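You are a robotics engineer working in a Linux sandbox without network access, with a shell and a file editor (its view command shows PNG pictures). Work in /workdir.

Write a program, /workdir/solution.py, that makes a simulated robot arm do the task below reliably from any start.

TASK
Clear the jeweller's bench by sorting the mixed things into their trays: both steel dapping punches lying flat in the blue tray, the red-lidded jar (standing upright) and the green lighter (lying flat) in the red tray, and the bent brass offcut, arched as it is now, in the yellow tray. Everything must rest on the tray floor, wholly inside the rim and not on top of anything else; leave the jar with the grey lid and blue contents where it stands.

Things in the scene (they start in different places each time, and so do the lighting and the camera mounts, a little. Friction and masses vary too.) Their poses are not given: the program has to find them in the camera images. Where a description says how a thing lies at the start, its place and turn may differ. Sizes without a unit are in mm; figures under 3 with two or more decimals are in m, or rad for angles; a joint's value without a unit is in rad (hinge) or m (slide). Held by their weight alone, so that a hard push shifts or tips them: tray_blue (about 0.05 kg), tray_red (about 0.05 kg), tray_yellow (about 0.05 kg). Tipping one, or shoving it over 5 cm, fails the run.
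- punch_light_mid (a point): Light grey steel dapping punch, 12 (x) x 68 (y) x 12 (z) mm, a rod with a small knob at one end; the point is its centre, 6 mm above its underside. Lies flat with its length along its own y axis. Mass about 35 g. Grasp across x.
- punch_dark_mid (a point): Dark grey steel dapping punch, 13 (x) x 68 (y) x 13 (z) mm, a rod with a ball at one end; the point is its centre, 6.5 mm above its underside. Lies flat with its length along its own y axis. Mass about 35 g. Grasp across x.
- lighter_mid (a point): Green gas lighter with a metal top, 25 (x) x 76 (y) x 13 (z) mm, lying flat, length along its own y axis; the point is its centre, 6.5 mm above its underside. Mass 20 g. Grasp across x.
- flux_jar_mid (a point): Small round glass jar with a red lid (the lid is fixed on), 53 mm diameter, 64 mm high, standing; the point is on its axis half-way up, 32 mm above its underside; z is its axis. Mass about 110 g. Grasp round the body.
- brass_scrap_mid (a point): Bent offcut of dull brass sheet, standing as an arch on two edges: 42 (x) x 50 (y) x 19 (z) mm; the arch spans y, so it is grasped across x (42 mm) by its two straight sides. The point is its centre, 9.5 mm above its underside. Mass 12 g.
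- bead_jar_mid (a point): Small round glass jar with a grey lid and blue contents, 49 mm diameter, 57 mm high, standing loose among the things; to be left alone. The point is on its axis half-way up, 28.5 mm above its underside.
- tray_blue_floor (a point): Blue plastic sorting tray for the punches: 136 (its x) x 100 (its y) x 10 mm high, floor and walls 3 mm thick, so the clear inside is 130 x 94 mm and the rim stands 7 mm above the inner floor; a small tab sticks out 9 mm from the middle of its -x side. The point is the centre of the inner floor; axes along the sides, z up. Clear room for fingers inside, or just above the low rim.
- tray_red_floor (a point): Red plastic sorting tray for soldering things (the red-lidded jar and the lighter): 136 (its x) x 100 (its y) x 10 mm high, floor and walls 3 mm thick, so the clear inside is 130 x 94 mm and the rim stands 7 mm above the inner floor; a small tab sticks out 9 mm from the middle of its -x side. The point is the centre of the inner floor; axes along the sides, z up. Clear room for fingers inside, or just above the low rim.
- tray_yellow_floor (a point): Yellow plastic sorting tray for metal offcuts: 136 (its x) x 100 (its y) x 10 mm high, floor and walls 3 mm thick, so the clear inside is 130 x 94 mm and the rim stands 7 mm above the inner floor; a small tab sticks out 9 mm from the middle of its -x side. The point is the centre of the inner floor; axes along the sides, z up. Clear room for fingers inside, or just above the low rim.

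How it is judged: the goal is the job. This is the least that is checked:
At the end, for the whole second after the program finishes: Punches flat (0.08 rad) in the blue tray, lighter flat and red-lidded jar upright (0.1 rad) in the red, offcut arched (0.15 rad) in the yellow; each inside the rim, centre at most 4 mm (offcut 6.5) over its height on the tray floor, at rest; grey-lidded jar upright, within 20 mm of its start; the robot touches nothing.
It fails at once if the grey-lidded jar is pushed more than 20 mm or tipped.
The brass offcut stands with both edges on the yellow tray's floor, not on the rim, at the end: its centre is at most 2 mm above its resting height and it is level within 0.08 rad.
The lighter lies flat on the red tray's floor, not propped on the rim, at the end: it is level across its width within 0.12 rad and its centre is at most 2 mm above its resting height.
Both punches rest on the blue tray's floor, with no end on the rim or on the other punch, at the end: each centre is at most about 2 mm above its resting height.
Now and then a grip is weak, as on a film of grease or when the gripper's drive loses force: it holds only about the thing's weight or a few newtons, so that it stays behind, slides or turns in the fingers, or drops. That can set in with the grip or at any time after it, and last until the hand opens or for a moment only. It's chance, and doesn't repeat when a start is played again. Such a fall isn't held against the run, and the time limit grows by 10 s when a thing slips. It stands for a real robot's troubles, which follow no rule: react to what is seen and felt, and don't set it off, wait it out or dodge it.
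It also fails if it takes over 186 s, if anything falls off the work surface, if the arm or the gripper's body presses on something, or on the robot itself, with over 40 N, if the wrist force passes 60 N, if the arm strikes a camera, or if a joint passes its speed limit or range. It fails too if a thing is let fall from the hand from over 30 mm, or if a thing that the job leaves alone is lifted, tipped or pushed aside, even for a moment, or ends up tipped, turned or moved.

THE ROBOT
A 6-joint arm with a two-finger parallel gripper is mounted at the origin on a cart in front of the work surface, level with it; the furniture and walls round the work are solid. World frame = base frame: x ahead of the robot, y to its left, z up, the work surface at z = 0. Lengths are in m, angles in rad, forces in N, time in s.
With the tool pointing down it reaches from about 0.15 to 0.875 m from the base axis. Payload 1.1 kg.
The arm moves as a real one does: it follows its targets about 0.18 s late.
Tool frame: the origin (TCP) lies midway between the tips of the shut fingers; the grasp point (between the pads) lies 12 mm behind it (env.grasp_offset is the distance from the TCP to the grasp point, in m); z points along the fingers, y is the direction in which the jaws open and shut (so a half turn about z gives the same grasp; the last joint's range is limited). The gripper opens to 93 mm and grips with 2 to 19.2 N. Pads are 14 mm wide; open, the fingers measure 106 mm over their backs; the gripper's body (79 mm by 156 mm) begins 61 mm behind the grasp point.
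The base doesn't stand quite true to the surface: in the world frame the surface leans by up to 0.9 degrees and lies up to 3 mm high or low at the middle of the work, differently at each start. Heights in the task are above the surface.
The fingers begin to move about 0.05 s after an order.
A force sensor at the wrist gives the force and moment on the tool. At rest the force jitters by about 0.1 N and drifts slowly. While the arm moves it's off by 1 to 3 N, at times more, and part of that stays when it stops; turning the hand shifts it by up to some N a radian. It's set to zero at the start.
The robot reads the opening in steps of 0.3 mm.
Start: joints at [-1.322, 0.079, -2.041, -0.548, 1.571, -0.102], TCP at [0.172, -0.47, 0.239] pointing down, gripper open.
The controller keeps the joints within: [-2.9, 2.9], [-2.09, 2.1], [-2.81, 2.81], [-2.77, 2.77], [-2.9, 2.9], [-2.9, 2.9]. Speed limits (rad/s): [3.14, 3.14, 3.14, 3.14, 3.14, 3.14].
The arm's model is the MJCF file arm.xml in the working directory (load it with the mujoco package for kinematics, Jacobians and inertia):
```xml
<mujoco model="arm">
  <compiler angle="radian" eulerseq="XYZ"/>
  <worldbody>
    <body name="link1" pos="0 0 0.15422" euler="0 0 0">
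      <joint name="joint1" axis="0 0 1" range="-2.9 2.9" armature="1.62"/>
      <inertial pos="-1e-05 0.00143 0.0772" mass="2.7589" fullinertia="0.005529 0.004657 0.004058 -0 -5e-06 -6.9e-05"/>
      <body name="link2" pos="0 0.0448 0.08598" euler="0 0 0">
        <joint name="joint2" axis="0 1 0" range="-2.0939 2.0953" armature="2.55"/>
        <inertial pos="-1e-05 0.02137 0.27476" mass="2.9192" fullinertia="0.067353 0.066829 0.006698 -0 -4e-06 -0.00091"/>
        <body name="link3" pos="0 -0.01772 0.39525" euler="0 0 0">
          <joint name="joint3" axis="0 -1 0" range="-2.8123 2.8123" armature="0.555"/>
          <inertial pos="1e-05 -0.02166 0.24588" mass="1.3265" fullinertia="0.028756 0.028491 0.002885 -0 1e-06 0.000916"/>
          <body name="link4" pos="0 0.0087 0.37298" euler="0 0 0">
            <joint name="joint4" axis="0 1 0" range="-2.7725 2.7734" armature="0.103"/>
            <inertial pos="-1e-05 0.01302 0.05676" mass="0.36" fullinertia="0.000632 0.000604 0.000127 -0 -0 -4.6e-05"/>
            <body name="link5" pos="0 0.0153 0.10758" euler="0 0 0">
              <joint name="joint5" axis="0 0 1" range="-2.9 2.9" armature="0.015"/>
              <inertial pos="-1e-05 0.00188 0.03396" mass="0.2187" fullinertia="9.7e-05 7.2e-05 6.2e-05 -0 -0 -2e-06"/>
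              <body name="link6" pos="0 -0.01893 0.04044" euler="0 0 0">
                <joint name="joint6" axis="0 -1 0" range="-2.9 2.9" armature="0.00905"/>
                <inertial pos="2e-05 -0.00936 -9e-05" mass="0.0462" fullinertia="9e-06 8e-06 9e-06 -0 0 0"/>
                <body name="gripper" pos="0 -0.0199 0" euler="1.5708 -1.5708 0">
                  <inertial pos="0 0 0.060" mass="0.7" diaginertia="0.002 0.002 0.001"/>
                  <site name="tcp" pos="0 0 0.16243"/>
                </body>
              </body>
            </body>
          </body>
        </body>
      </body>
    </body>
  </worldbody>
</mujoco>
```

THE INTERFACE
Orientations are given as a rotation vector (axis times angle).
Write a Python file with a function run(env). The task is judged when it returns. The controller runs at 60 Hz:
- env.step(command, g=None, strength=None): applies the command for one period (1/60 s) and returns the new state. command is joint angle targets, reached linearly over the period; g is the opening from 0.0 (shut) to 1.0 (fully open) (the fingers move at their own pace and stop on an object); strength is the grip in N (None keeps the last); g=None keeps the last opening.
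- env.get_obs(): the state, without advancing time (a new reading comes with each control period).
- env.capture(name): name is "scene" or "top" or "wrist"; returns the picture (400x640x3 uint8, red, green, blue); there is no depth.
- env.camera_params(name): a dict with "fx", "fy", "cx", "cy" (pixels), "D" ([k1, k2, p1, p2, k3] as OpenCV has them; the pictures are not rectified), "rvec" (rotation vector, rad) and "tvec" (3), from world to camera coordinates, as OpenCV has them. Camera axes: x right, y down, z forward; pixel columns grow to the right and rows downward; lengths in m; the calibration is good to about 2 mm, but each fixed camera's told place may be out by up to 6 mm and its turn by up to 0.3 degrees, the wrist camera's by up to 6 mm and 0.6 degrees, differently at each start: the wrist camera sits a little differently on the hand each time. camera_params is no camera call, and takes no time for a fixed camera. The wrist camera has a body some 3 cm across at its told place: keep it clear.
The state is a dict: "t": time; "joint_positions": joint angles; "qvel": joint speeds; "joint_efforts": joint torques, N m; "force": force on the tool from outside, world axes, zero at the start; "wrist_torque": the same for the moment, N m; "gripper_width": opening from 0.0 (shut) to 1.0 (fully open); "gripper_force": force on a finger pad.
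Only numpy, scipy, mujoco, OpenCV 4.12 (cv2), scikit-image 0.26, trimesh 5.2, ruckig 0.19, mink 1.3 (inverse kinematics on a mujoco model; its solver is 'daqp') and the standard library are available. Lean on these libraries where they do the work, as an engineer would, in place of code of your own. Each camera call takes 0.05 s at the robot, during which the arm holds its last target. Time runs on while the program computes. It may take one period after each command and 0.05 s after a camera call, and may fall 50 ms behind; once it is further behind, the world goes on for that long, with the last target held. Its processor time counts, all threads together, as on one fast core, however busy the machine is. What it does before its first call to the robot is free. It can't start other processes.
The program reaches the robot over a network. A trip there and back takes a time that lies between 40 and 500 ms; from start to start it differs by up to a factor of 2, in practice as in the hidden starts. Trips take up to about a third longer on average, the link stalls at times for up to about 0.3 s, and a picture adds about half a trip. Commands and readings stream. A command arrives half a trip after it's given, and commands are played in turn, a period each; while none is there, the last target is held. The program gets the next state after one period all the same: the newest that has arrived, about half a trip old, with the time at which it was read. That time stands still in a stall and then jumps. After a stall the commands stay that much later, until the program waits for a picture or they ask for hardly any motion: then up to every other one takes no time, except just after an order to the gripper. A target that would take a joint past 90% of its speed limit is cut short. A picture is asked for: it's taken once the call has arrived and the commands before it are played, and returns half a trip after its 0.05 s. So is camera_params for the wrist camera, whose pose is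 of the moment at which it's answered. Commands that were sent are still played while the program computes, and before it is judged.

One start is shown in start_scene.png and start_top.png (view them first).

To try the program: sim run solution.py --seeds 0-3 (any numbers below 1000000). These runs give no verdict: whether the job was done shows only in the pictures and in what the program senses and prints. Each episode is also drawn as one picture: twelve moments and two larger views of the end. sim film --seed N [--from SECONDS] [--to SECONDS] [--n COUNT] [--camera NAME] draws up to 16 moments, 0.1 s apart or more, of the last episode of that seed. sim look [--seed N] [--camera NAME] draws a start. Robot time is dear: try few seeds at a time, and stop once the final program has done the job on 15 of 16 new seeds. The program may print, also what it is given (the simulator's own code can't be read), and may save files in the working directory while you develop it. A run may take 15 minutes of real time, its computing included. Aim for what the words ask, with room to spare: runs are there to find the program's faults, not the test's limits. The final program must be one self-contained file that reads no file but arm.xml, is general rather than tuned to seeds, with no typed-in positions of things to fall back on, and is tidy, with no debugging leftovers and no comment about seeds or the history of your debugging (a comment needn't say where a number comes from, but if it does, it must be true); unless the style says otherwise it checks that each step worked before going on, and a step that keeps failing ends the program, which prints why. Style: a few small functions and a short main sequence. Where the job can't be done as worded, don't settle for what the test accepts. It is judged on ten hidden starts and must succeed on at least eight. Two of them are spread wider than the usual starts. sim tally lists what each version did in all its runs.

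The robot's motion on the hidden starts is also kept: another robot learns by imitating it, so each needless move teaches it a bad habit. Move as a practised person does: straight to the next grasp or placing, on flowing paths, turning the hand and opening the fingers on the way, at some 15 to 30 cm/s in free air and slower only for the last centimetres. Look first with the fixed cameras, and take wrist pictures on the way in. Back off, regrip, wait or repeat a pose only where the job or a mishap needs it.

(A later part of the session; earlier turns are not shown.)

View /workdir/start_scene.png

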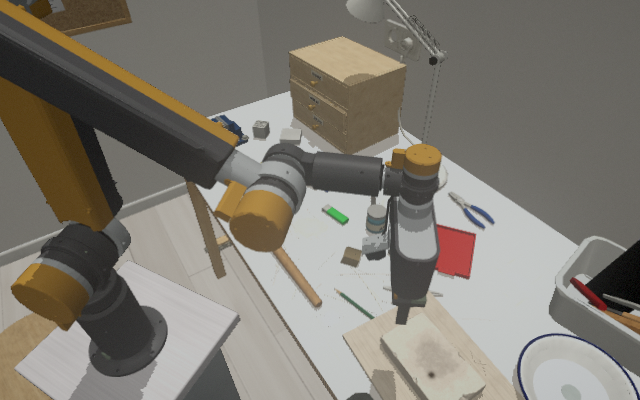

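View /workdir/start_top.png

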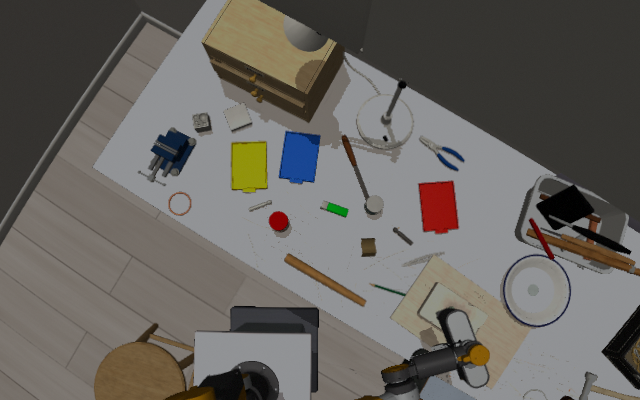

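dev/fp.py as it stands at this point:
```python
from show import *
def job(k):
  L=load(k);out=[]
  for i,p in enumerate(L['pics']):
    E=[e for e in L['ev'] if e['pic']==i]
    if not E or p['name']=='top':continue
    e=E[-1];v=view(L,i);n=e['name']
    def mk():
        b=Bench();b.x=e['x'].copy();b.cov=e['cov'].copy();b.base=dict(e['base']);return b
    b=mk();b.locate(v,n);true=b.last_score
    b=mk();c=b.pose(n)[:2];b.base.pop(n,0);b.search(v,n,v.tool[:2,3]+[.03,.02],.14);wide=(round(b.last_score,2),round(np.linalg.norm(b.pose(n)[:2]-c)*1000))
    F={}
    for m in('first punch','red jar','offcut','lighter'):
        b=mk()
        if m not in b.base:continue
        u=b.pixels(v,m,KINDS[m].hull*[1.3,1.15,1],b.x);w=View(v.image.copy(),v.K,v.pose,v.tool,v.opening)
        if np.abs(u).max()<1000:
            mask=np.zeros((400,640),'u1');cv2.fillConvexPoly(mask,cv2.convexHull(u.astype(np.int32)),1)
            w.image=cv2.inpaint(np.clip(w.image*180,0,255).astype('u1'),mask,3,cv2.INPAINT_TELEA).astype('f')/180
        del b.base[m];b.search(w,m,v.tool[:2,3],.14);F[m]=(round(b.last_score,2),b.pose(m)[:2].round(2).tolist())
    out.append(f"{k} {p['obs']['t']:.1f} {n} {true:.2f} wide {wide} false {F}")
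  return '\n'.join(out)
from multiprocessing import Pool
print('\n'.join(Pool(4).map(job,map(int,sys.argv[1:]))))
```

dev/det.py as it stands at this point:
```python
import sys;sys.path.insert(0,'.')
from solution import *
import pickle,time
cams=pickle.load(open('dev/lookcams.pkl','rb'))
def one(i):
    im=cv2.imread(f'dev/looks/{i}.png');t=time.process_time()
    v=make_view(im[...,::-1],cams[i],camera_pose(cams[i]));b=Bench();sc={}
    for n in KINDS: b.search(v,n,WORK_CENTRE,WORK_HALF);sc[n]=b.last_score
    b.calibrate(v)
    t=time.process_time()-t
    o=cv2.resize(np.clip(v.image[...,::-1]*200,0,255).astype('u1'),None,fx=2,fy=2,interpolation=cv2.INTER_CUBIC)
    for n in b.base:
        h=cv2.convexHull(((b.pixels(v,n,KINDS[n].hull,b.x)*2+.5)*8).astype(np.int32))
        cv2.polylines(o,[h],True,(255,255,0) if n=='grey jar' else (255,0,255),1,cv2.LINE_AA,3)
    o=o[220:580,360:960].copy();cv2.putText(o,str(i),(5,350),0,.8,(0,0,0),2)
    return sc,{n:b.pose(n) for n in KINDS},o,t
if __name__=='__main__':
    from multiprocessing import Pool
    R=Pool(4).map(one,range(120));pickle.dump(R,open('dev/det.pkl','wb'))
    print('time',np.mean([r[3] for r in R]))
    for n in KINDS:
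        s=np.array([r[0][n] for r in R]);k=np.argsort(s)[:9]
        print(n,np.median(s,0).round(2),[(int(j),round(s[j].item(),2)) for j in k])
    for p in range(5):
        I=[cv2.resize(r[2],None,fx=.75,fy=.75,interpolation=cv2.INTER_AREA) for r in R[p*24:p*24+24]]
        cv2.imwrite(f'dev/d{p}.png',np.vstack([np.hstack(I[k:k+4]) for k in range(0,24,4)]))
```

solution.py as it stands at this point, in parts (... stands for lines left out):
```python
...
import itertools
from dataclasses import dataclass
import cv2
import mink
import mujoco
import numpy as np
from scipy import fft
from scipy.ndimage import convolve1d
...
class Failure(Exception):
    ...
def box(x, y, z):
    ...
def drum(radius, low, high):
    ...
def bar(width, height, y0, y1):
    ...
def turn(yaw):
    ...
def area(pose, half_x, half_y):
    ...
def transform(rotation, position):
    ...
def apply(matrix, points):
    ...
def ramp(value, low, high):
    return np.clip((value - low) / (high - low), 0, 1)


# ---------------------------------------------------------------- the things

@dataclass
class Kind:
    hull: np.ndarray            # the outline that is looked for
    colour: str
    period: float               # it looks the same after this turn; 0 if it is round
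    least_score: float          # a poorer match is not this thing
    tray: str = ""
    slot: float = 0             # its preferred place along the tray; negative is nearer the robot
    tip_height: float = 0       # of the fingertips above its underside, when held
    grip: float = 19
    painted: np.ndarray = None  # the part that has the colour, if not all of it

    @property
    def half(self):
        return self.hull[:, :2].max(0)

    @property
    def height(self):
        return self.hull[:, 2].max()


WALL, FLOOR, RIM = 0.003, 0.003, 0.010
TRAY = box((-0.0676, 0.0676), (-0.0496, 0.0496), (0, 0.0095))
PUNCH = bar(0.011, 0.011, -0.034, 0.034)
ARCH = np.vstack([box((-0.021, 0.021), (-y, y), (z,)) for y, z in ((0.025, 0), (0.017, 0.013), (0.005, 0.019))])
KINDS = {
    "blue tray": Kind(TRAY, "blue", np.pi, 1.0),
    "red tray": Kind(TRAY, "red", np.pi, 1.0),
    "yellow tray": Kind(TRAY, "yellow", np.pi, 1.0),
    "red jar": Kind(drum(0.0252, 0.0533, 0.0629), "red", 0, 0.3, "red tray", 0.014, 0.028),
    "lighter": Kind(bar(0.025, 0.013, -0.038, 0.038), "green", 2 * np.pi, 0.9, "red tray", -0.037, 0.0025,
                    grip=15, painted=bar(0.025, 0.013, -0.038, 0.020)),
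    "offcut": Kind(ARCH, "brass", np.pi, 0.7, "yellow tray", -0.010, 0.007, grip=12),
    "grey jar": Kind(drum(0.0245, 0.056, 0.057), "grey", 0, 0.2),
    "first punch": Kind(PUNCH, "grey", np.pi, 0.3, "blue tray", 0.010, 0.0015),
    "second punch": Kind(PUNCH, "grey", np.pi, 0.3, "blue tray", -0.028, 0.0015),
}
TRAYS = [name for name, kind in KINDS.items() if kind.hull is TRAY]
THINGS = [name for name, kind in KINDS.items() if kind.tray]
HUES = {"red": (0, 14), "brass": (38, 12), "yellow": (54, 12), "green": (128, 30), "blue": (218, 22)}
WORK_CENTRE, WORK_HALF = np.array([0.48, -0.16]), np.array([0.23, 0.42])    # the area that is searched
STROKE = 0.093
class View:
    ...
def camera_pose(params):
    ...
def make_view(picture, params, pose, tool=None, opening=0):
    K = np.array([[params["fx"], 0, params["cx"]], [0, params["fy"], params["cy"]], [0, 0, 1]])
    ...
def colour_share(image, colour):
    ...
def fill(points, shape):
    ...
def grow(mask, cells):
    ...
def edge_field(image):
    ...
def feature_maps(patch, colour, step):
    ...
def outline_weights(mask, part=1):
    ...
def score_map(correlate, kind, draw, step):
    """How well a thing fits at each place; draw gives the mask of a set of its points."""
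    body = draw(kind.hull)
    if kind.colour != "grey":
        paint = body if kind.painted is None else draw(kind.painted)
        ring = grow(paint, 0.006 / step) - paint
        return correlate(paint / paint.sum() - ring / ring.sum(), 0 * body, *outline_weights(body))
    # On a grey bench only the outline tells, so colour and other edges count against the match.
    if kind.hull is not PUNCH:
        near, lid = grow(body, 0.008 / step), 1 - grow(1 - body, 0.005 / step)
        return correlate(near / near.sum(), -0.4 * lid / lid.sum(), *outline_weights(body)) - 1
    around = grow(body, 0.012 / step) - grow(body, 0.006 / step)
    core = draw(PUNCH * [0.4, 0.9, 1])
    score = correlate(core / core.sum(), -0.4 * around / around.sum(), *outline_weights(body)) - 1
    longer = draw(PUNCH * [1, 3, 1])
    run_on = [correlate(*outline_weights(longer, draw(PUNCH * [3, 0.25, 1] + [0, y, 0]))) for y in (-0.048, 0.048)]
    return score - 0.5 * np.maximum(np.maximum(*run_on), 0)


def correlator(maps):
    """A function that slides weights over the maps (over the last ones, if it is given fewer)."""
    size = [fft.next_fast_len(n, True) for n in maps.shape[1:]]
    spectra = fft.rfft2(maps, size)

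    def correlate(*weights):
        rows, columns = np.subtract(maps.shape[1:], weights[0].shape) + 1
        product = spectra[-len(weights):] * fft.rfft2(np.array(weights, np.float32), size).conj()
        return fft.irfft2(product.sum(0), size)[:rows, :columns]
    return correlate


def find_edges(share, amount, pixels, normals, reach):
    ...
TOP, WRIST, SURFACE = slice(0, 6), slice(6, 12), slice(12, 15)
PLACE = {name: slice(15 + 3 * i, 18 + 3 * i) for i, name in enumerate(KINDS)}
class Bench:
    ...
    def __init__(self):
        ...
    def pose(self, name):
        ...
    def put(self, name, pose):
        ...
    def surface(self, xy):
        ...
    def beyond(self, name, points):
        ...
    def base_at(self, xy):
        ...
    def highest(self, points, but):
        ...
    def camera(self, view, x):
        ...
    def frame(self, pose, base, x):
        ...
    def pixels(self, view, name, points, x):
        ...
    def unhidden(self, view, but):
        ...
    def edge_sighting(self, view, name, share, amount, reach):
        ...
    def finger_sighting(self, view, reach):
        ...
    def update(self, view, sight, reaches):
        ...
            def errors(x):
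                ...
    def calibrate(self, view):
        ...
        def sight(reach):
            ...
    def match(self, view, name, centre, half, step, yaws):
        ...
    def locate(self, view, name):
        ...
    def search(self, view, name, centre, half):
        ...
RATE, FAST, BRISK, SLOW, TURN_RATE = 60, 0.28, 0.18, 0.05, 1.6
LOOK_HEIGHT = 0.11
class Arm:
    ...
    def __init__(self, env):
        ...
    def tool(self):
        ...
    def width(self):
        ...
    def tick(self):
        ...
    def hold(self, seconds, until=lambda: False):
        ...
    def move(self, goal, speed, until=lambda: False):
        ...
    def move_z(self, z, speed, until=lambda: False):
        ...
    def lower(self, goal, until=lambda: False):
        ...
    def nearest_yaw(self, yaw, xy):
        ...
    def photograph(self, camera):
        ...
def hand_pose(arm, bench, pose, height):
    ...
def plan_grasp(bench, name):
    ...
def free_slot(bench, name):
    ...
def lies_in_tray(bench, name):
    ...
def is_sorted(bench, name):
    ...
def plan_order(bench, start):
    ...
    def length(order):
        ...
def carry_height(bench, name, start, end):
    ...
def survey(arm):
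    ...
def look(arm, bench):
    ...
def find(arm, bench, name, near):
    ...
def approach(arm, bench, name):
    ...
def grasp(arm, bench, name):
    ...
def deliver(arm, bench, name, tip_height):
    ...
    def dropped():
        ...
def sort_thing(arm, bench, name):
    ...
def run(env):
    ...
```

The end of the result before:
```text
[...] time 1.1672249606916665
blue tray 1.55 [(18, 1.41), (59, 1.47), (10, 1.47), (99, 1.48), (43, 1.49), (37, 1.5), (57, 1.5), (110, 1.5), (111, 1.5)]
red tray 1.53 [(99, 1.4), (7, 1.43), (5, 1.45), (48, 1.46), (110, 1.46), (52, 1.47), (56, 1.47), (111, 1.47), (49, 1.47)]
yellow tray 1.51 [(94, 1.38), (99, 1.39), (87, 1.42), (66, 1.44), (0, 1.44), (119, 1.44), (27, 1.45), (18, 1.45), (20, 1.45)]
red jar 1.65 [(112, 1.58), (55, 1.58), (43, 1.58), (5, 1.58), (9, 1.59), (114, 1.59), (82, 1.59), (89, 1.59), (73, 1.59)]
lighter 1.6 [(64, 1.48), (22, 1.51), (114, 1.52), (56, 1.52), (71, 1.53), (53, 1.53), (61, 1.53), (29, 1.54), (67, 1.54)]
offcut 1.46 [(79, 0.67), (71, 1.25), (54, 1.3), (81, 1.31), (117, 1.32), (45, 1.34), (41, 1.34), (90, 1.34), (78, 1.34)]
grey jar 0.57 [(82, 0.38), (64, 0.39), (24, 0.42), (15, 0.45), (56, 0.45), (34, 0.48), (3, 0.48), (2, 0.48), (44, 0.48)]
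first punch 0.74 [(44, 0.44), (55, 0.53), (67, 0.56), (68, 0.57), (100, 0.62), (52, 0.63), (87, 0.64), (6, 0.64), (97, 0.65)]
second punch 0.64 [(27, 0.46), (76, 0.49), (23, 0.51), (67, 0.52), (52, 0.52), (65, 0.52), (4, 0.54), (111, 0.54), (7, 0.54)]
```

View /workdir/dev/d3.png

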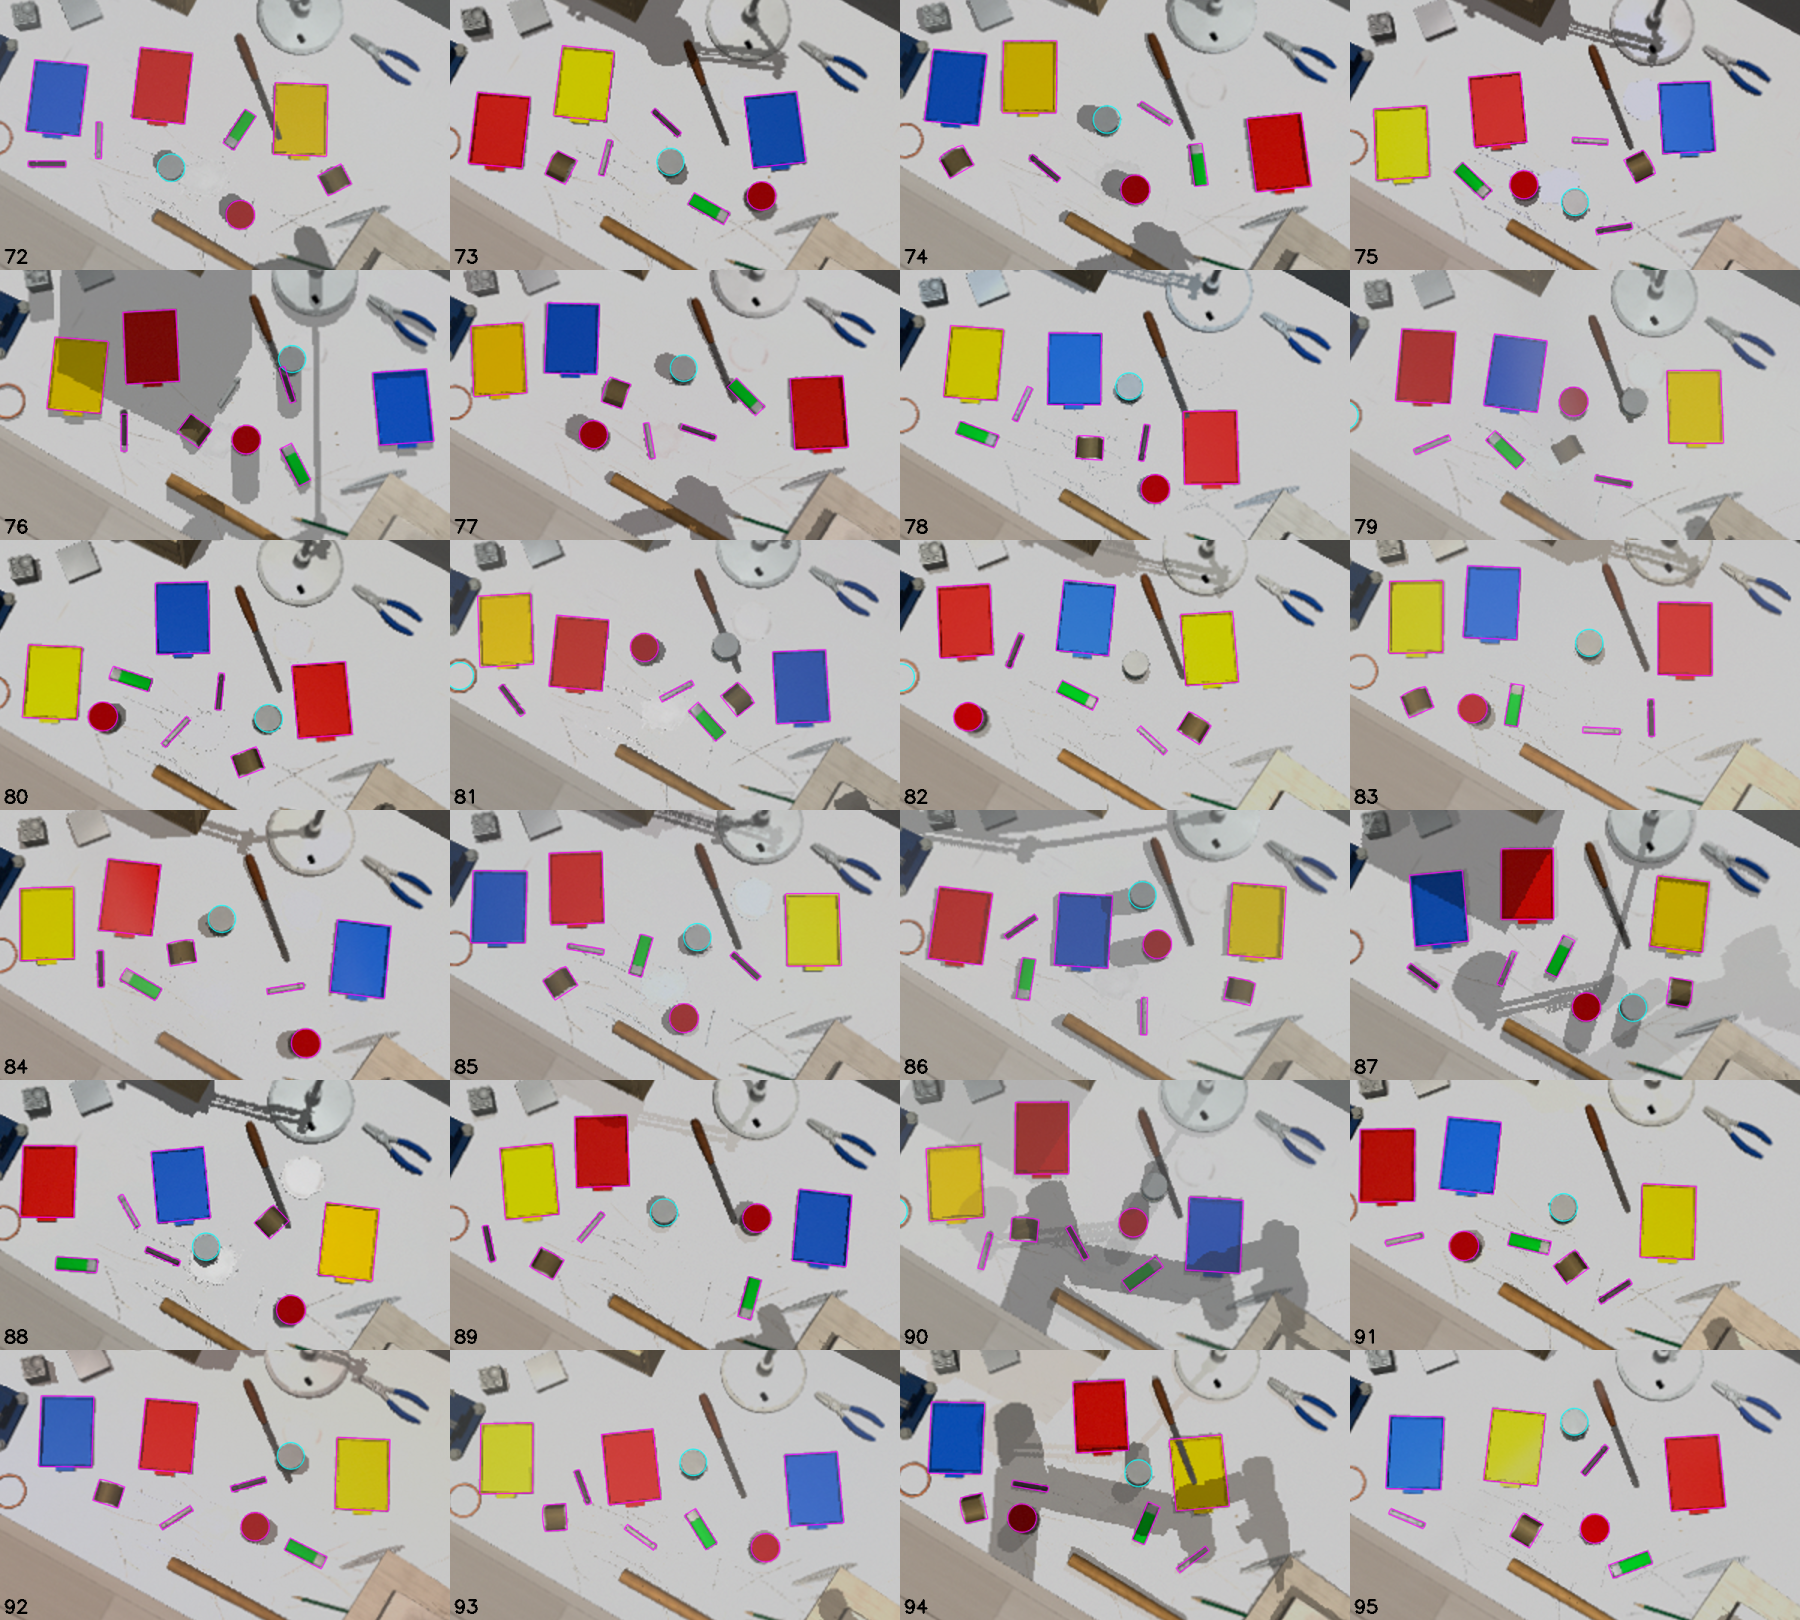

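```bash
cd /workdir; python - <<'E'
s=open('solution.py').read()
a=s.index("        near, lid = grow(body");b=s.index("def correlator")
s=s[:a]+'''        near, lid = grow(body, 0.008 / step), 1 - grow(1 - body, 0.005 / step)
        edges = outline_weights(body) - W[2] * outline_weights(draw(kind.hull * [1.35, 1.35, 1]))
        return correlate(near / near.sum(), -0.4 * lid / lid.sum(), *edges) - 1
    core, around = draw(PUNCH * [0.4, 0.9, 1]), grow(body, 0.012 / step) - grow(body, 0.006 / step)
    score = correlate(core / core.sum(), -W[3] * around / around.sum(), *outline_weights(body)) - 1
    # A rod that runs on past either end is some other tool.
    longer = draw(PUNCH * [1, 3, 1])
    ends = [W[0] * outline_weights(body, draw(PUNCH * [0.6, 0.15, 1] + [0, side * 0.034, 0]))
            - W[1] * outline_weights(longer, draw(PUNCH * [3, 0.25, 1] + [0, side * 0.048, 0])) for side in (-1, 1)]
    return score + np.minimum(*(correlate(*end) for end in ends))


W = [0.3, 0.4, 0.4, 0.4]


'''+s[b:]
s=s.replace('"brass", np.pi, 0.7','"brass", np.pi, 0.55')
open('solution.py','w').write(s)
E
OMP_NUM_THREADS=1 python dev/fp.py -1 | cut -c1-110;OMP_NUM_THREADS=1 python dev/det.py | tail -4; python - <<'E'
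import sys;sys.path.insert(0,'.')
from solution import *
import pickle
cams=pickle.load(open('dev/lookcams.pkl','rb'))
im=cv2.imread('dev/looks/79.png');v=make_view(im[...,::-1],cams[79],camera_pose(cams[79]))
np.set_printoptions(precision=2,linewidth=200,suppress=True)
h=cv2.cvtColor(v.image+np.float32(.02),cv2.COLOR_RGB2HSV)[222:238:2,318:334:2]
print(h[...,0].round(),h[...,1],h[...,2],sep='\n')
E
```

View /workdir/dev/d2.png

View /workdir/dev/d4.png

```text
-1 3.3 offcut 1.34 wide (1.33, 0) false {'first punch': (0.26, [0.35, -0.44]), 'red jar': (0.55, [0.48, -0.43]
-1 9.5 offcut 1.37 wide (1.37, 0) false {'first punch': (0.23, [0.7, -0.08]), 'red jar': (0.31, [0.71, -0.07])
-1 11.0 second punch 0.76 wide (0.76, 1) false {'first punch': (0.33, [0.45, -0.29]), 'red jar': (0.24, [0.64,
-1 17.1 second punch 0.62 wide (0.63, 0) false {'first punch': (0.22, [0.48, 0.13]), 'red jar': (0.19, [0.54, 
-1 19.5 lighter 1.59 wide (1.57, 0) false {'first punch': (0.21, [0.46, 0.04]), 'red jar': (0.25, [0.47, 0.06]
-1 26.0 lighter 1.21 wide (1.55, 2) false {'first punch': (0.51, [0.53, -0.31]), 'red jar': (0.44, [0.53, -0.4
-1 27.6 first punch 0.86 wide (0.84, 0) false {'first punch': (0.46, [0.53, -0.31]), 'red jar': (0.56, [0.53, 
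-1 31.5 first punch 0.93 wide (0.92, 0) false {'first punch': (0.4, [0.53, -0.31]), 'red jar': (0.71, [0.54, -
-1 32.7 first punch 0.81 wide (0.82, 1) false {'first punch': (0.46, [0.53, -0.31]), 'red jar': (0.59, [0.53, 
-1 39.2 first punch 0.59 wide (0.85, 136) false {'first punch': (0.84, [0.72, 0.05]), 'red jar': (0.32, [0.61,
-1 40.8 red jar 1.80 wide (1.8, 0) false {'first punch': (0.23, [0.46, 0.15]), 'red jar': (0.22, [0.4, 0.04]),
-1 47.3 red jar 1.03 wide (1.0, 1) false {'first punch': (0.44, [0.55, -0.3]), 'red jar': (0.56, [0.57, -0.44]
offcut 1.46 [(79, 0.67), (71, 1.25), (54, 1.3), (81, 1.31), (117, 1.32), (45, 1.34), (41, 1.34), (90, 1.34), (78, 1.34)]
grey jar 0.51 [(82, 0.37), (6, 0.38), (64, 0.39), (15, 0.4), (56, 0.4), (40, 0.41), (30, 0.42), (24, 0.42), (4, 0.42)]
first punch 0.94 [(68, 0.71), (67, 0.76), (76, 0.79), (110, 0.8), (45, 0.8), (90, 0.83), (44, 0.84), (20, 0.84), (87, 0.85)]
second punch 0.82 [(27, 0.32), (76, 0.48), (52, 0.53), (44, 0.59), (55, 0.62), (7, 0.63), (97, 0.64), (67, 0.65), (46, 0.66)]
[[278. 248. 269.  33.  33.  29.  34. 258.]
 [162.  28.  39.  39.  39.  36.  42.  24.]
 [ 33.  33.  29.  41.  30.  39.  34.  46.]
 [ 37.  33.  33.  41.  37.  41.  36.  42.]
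 [ 33.  38.  36.  38.  41.  41.  35.  29.]
 [ 33.  37.  39.  43.  35.  38.  30.  32.]
 [ 34.  33.  40.  36.  37.  35.  33. 250.]
 [ 33.  37.  33.  38.  36. 129. 178. 254.]]
[[0.01 0.01 0.01 0.11 0.12 0.07 0.07 0.01]
 [0.01 0.06 0.11 0.11 0.11 0.11 0.05 0.03]
 [0.09 0.09 0.1  0.12 0.12 0.11 0.06 0.06]
 [0.08 0.09 0.11 0.12 0.13 0.13 0.11 0.05]
 [0.07 0.08 0.1  0.11 0.12 0.12 0.12 0.07]
 [0.07 0.08 0.11 0.1  0.12 0.13 0.12 0.07]
 [0.05 0.07 0.09 0.1  0.13 0.14 0.02 0.01]
 [0.02 0.08 0.09 0.11 0.1  0.01 0.01 0.01]]
[[1.01 1.01 0.99 0.67 0.65 0.58 0.57 1.  ]
 [1.   0.72 0.67 0.67 0.65 0.64 0.57 0.76]
 [0.65 0.65 0.67 0.68 0.67 0.65 0.58 0.58]
 [0.63 0.65 0.67 0.67 0.67 0.65 0.64 0.57]
 [0.63 0.65 0.67 0.67 0.67 0.67 0.66 0.58]
 [0.63 0.65 0.66 0.66 0.67 0.67 0.66 0.8 ]
 [0.61 0.63 0.65 0.66 0.68 0.67 0.86 1.01]
 [0.74 0.64 0.65 0.66 0.66 1.   1.02 1.01]]
```

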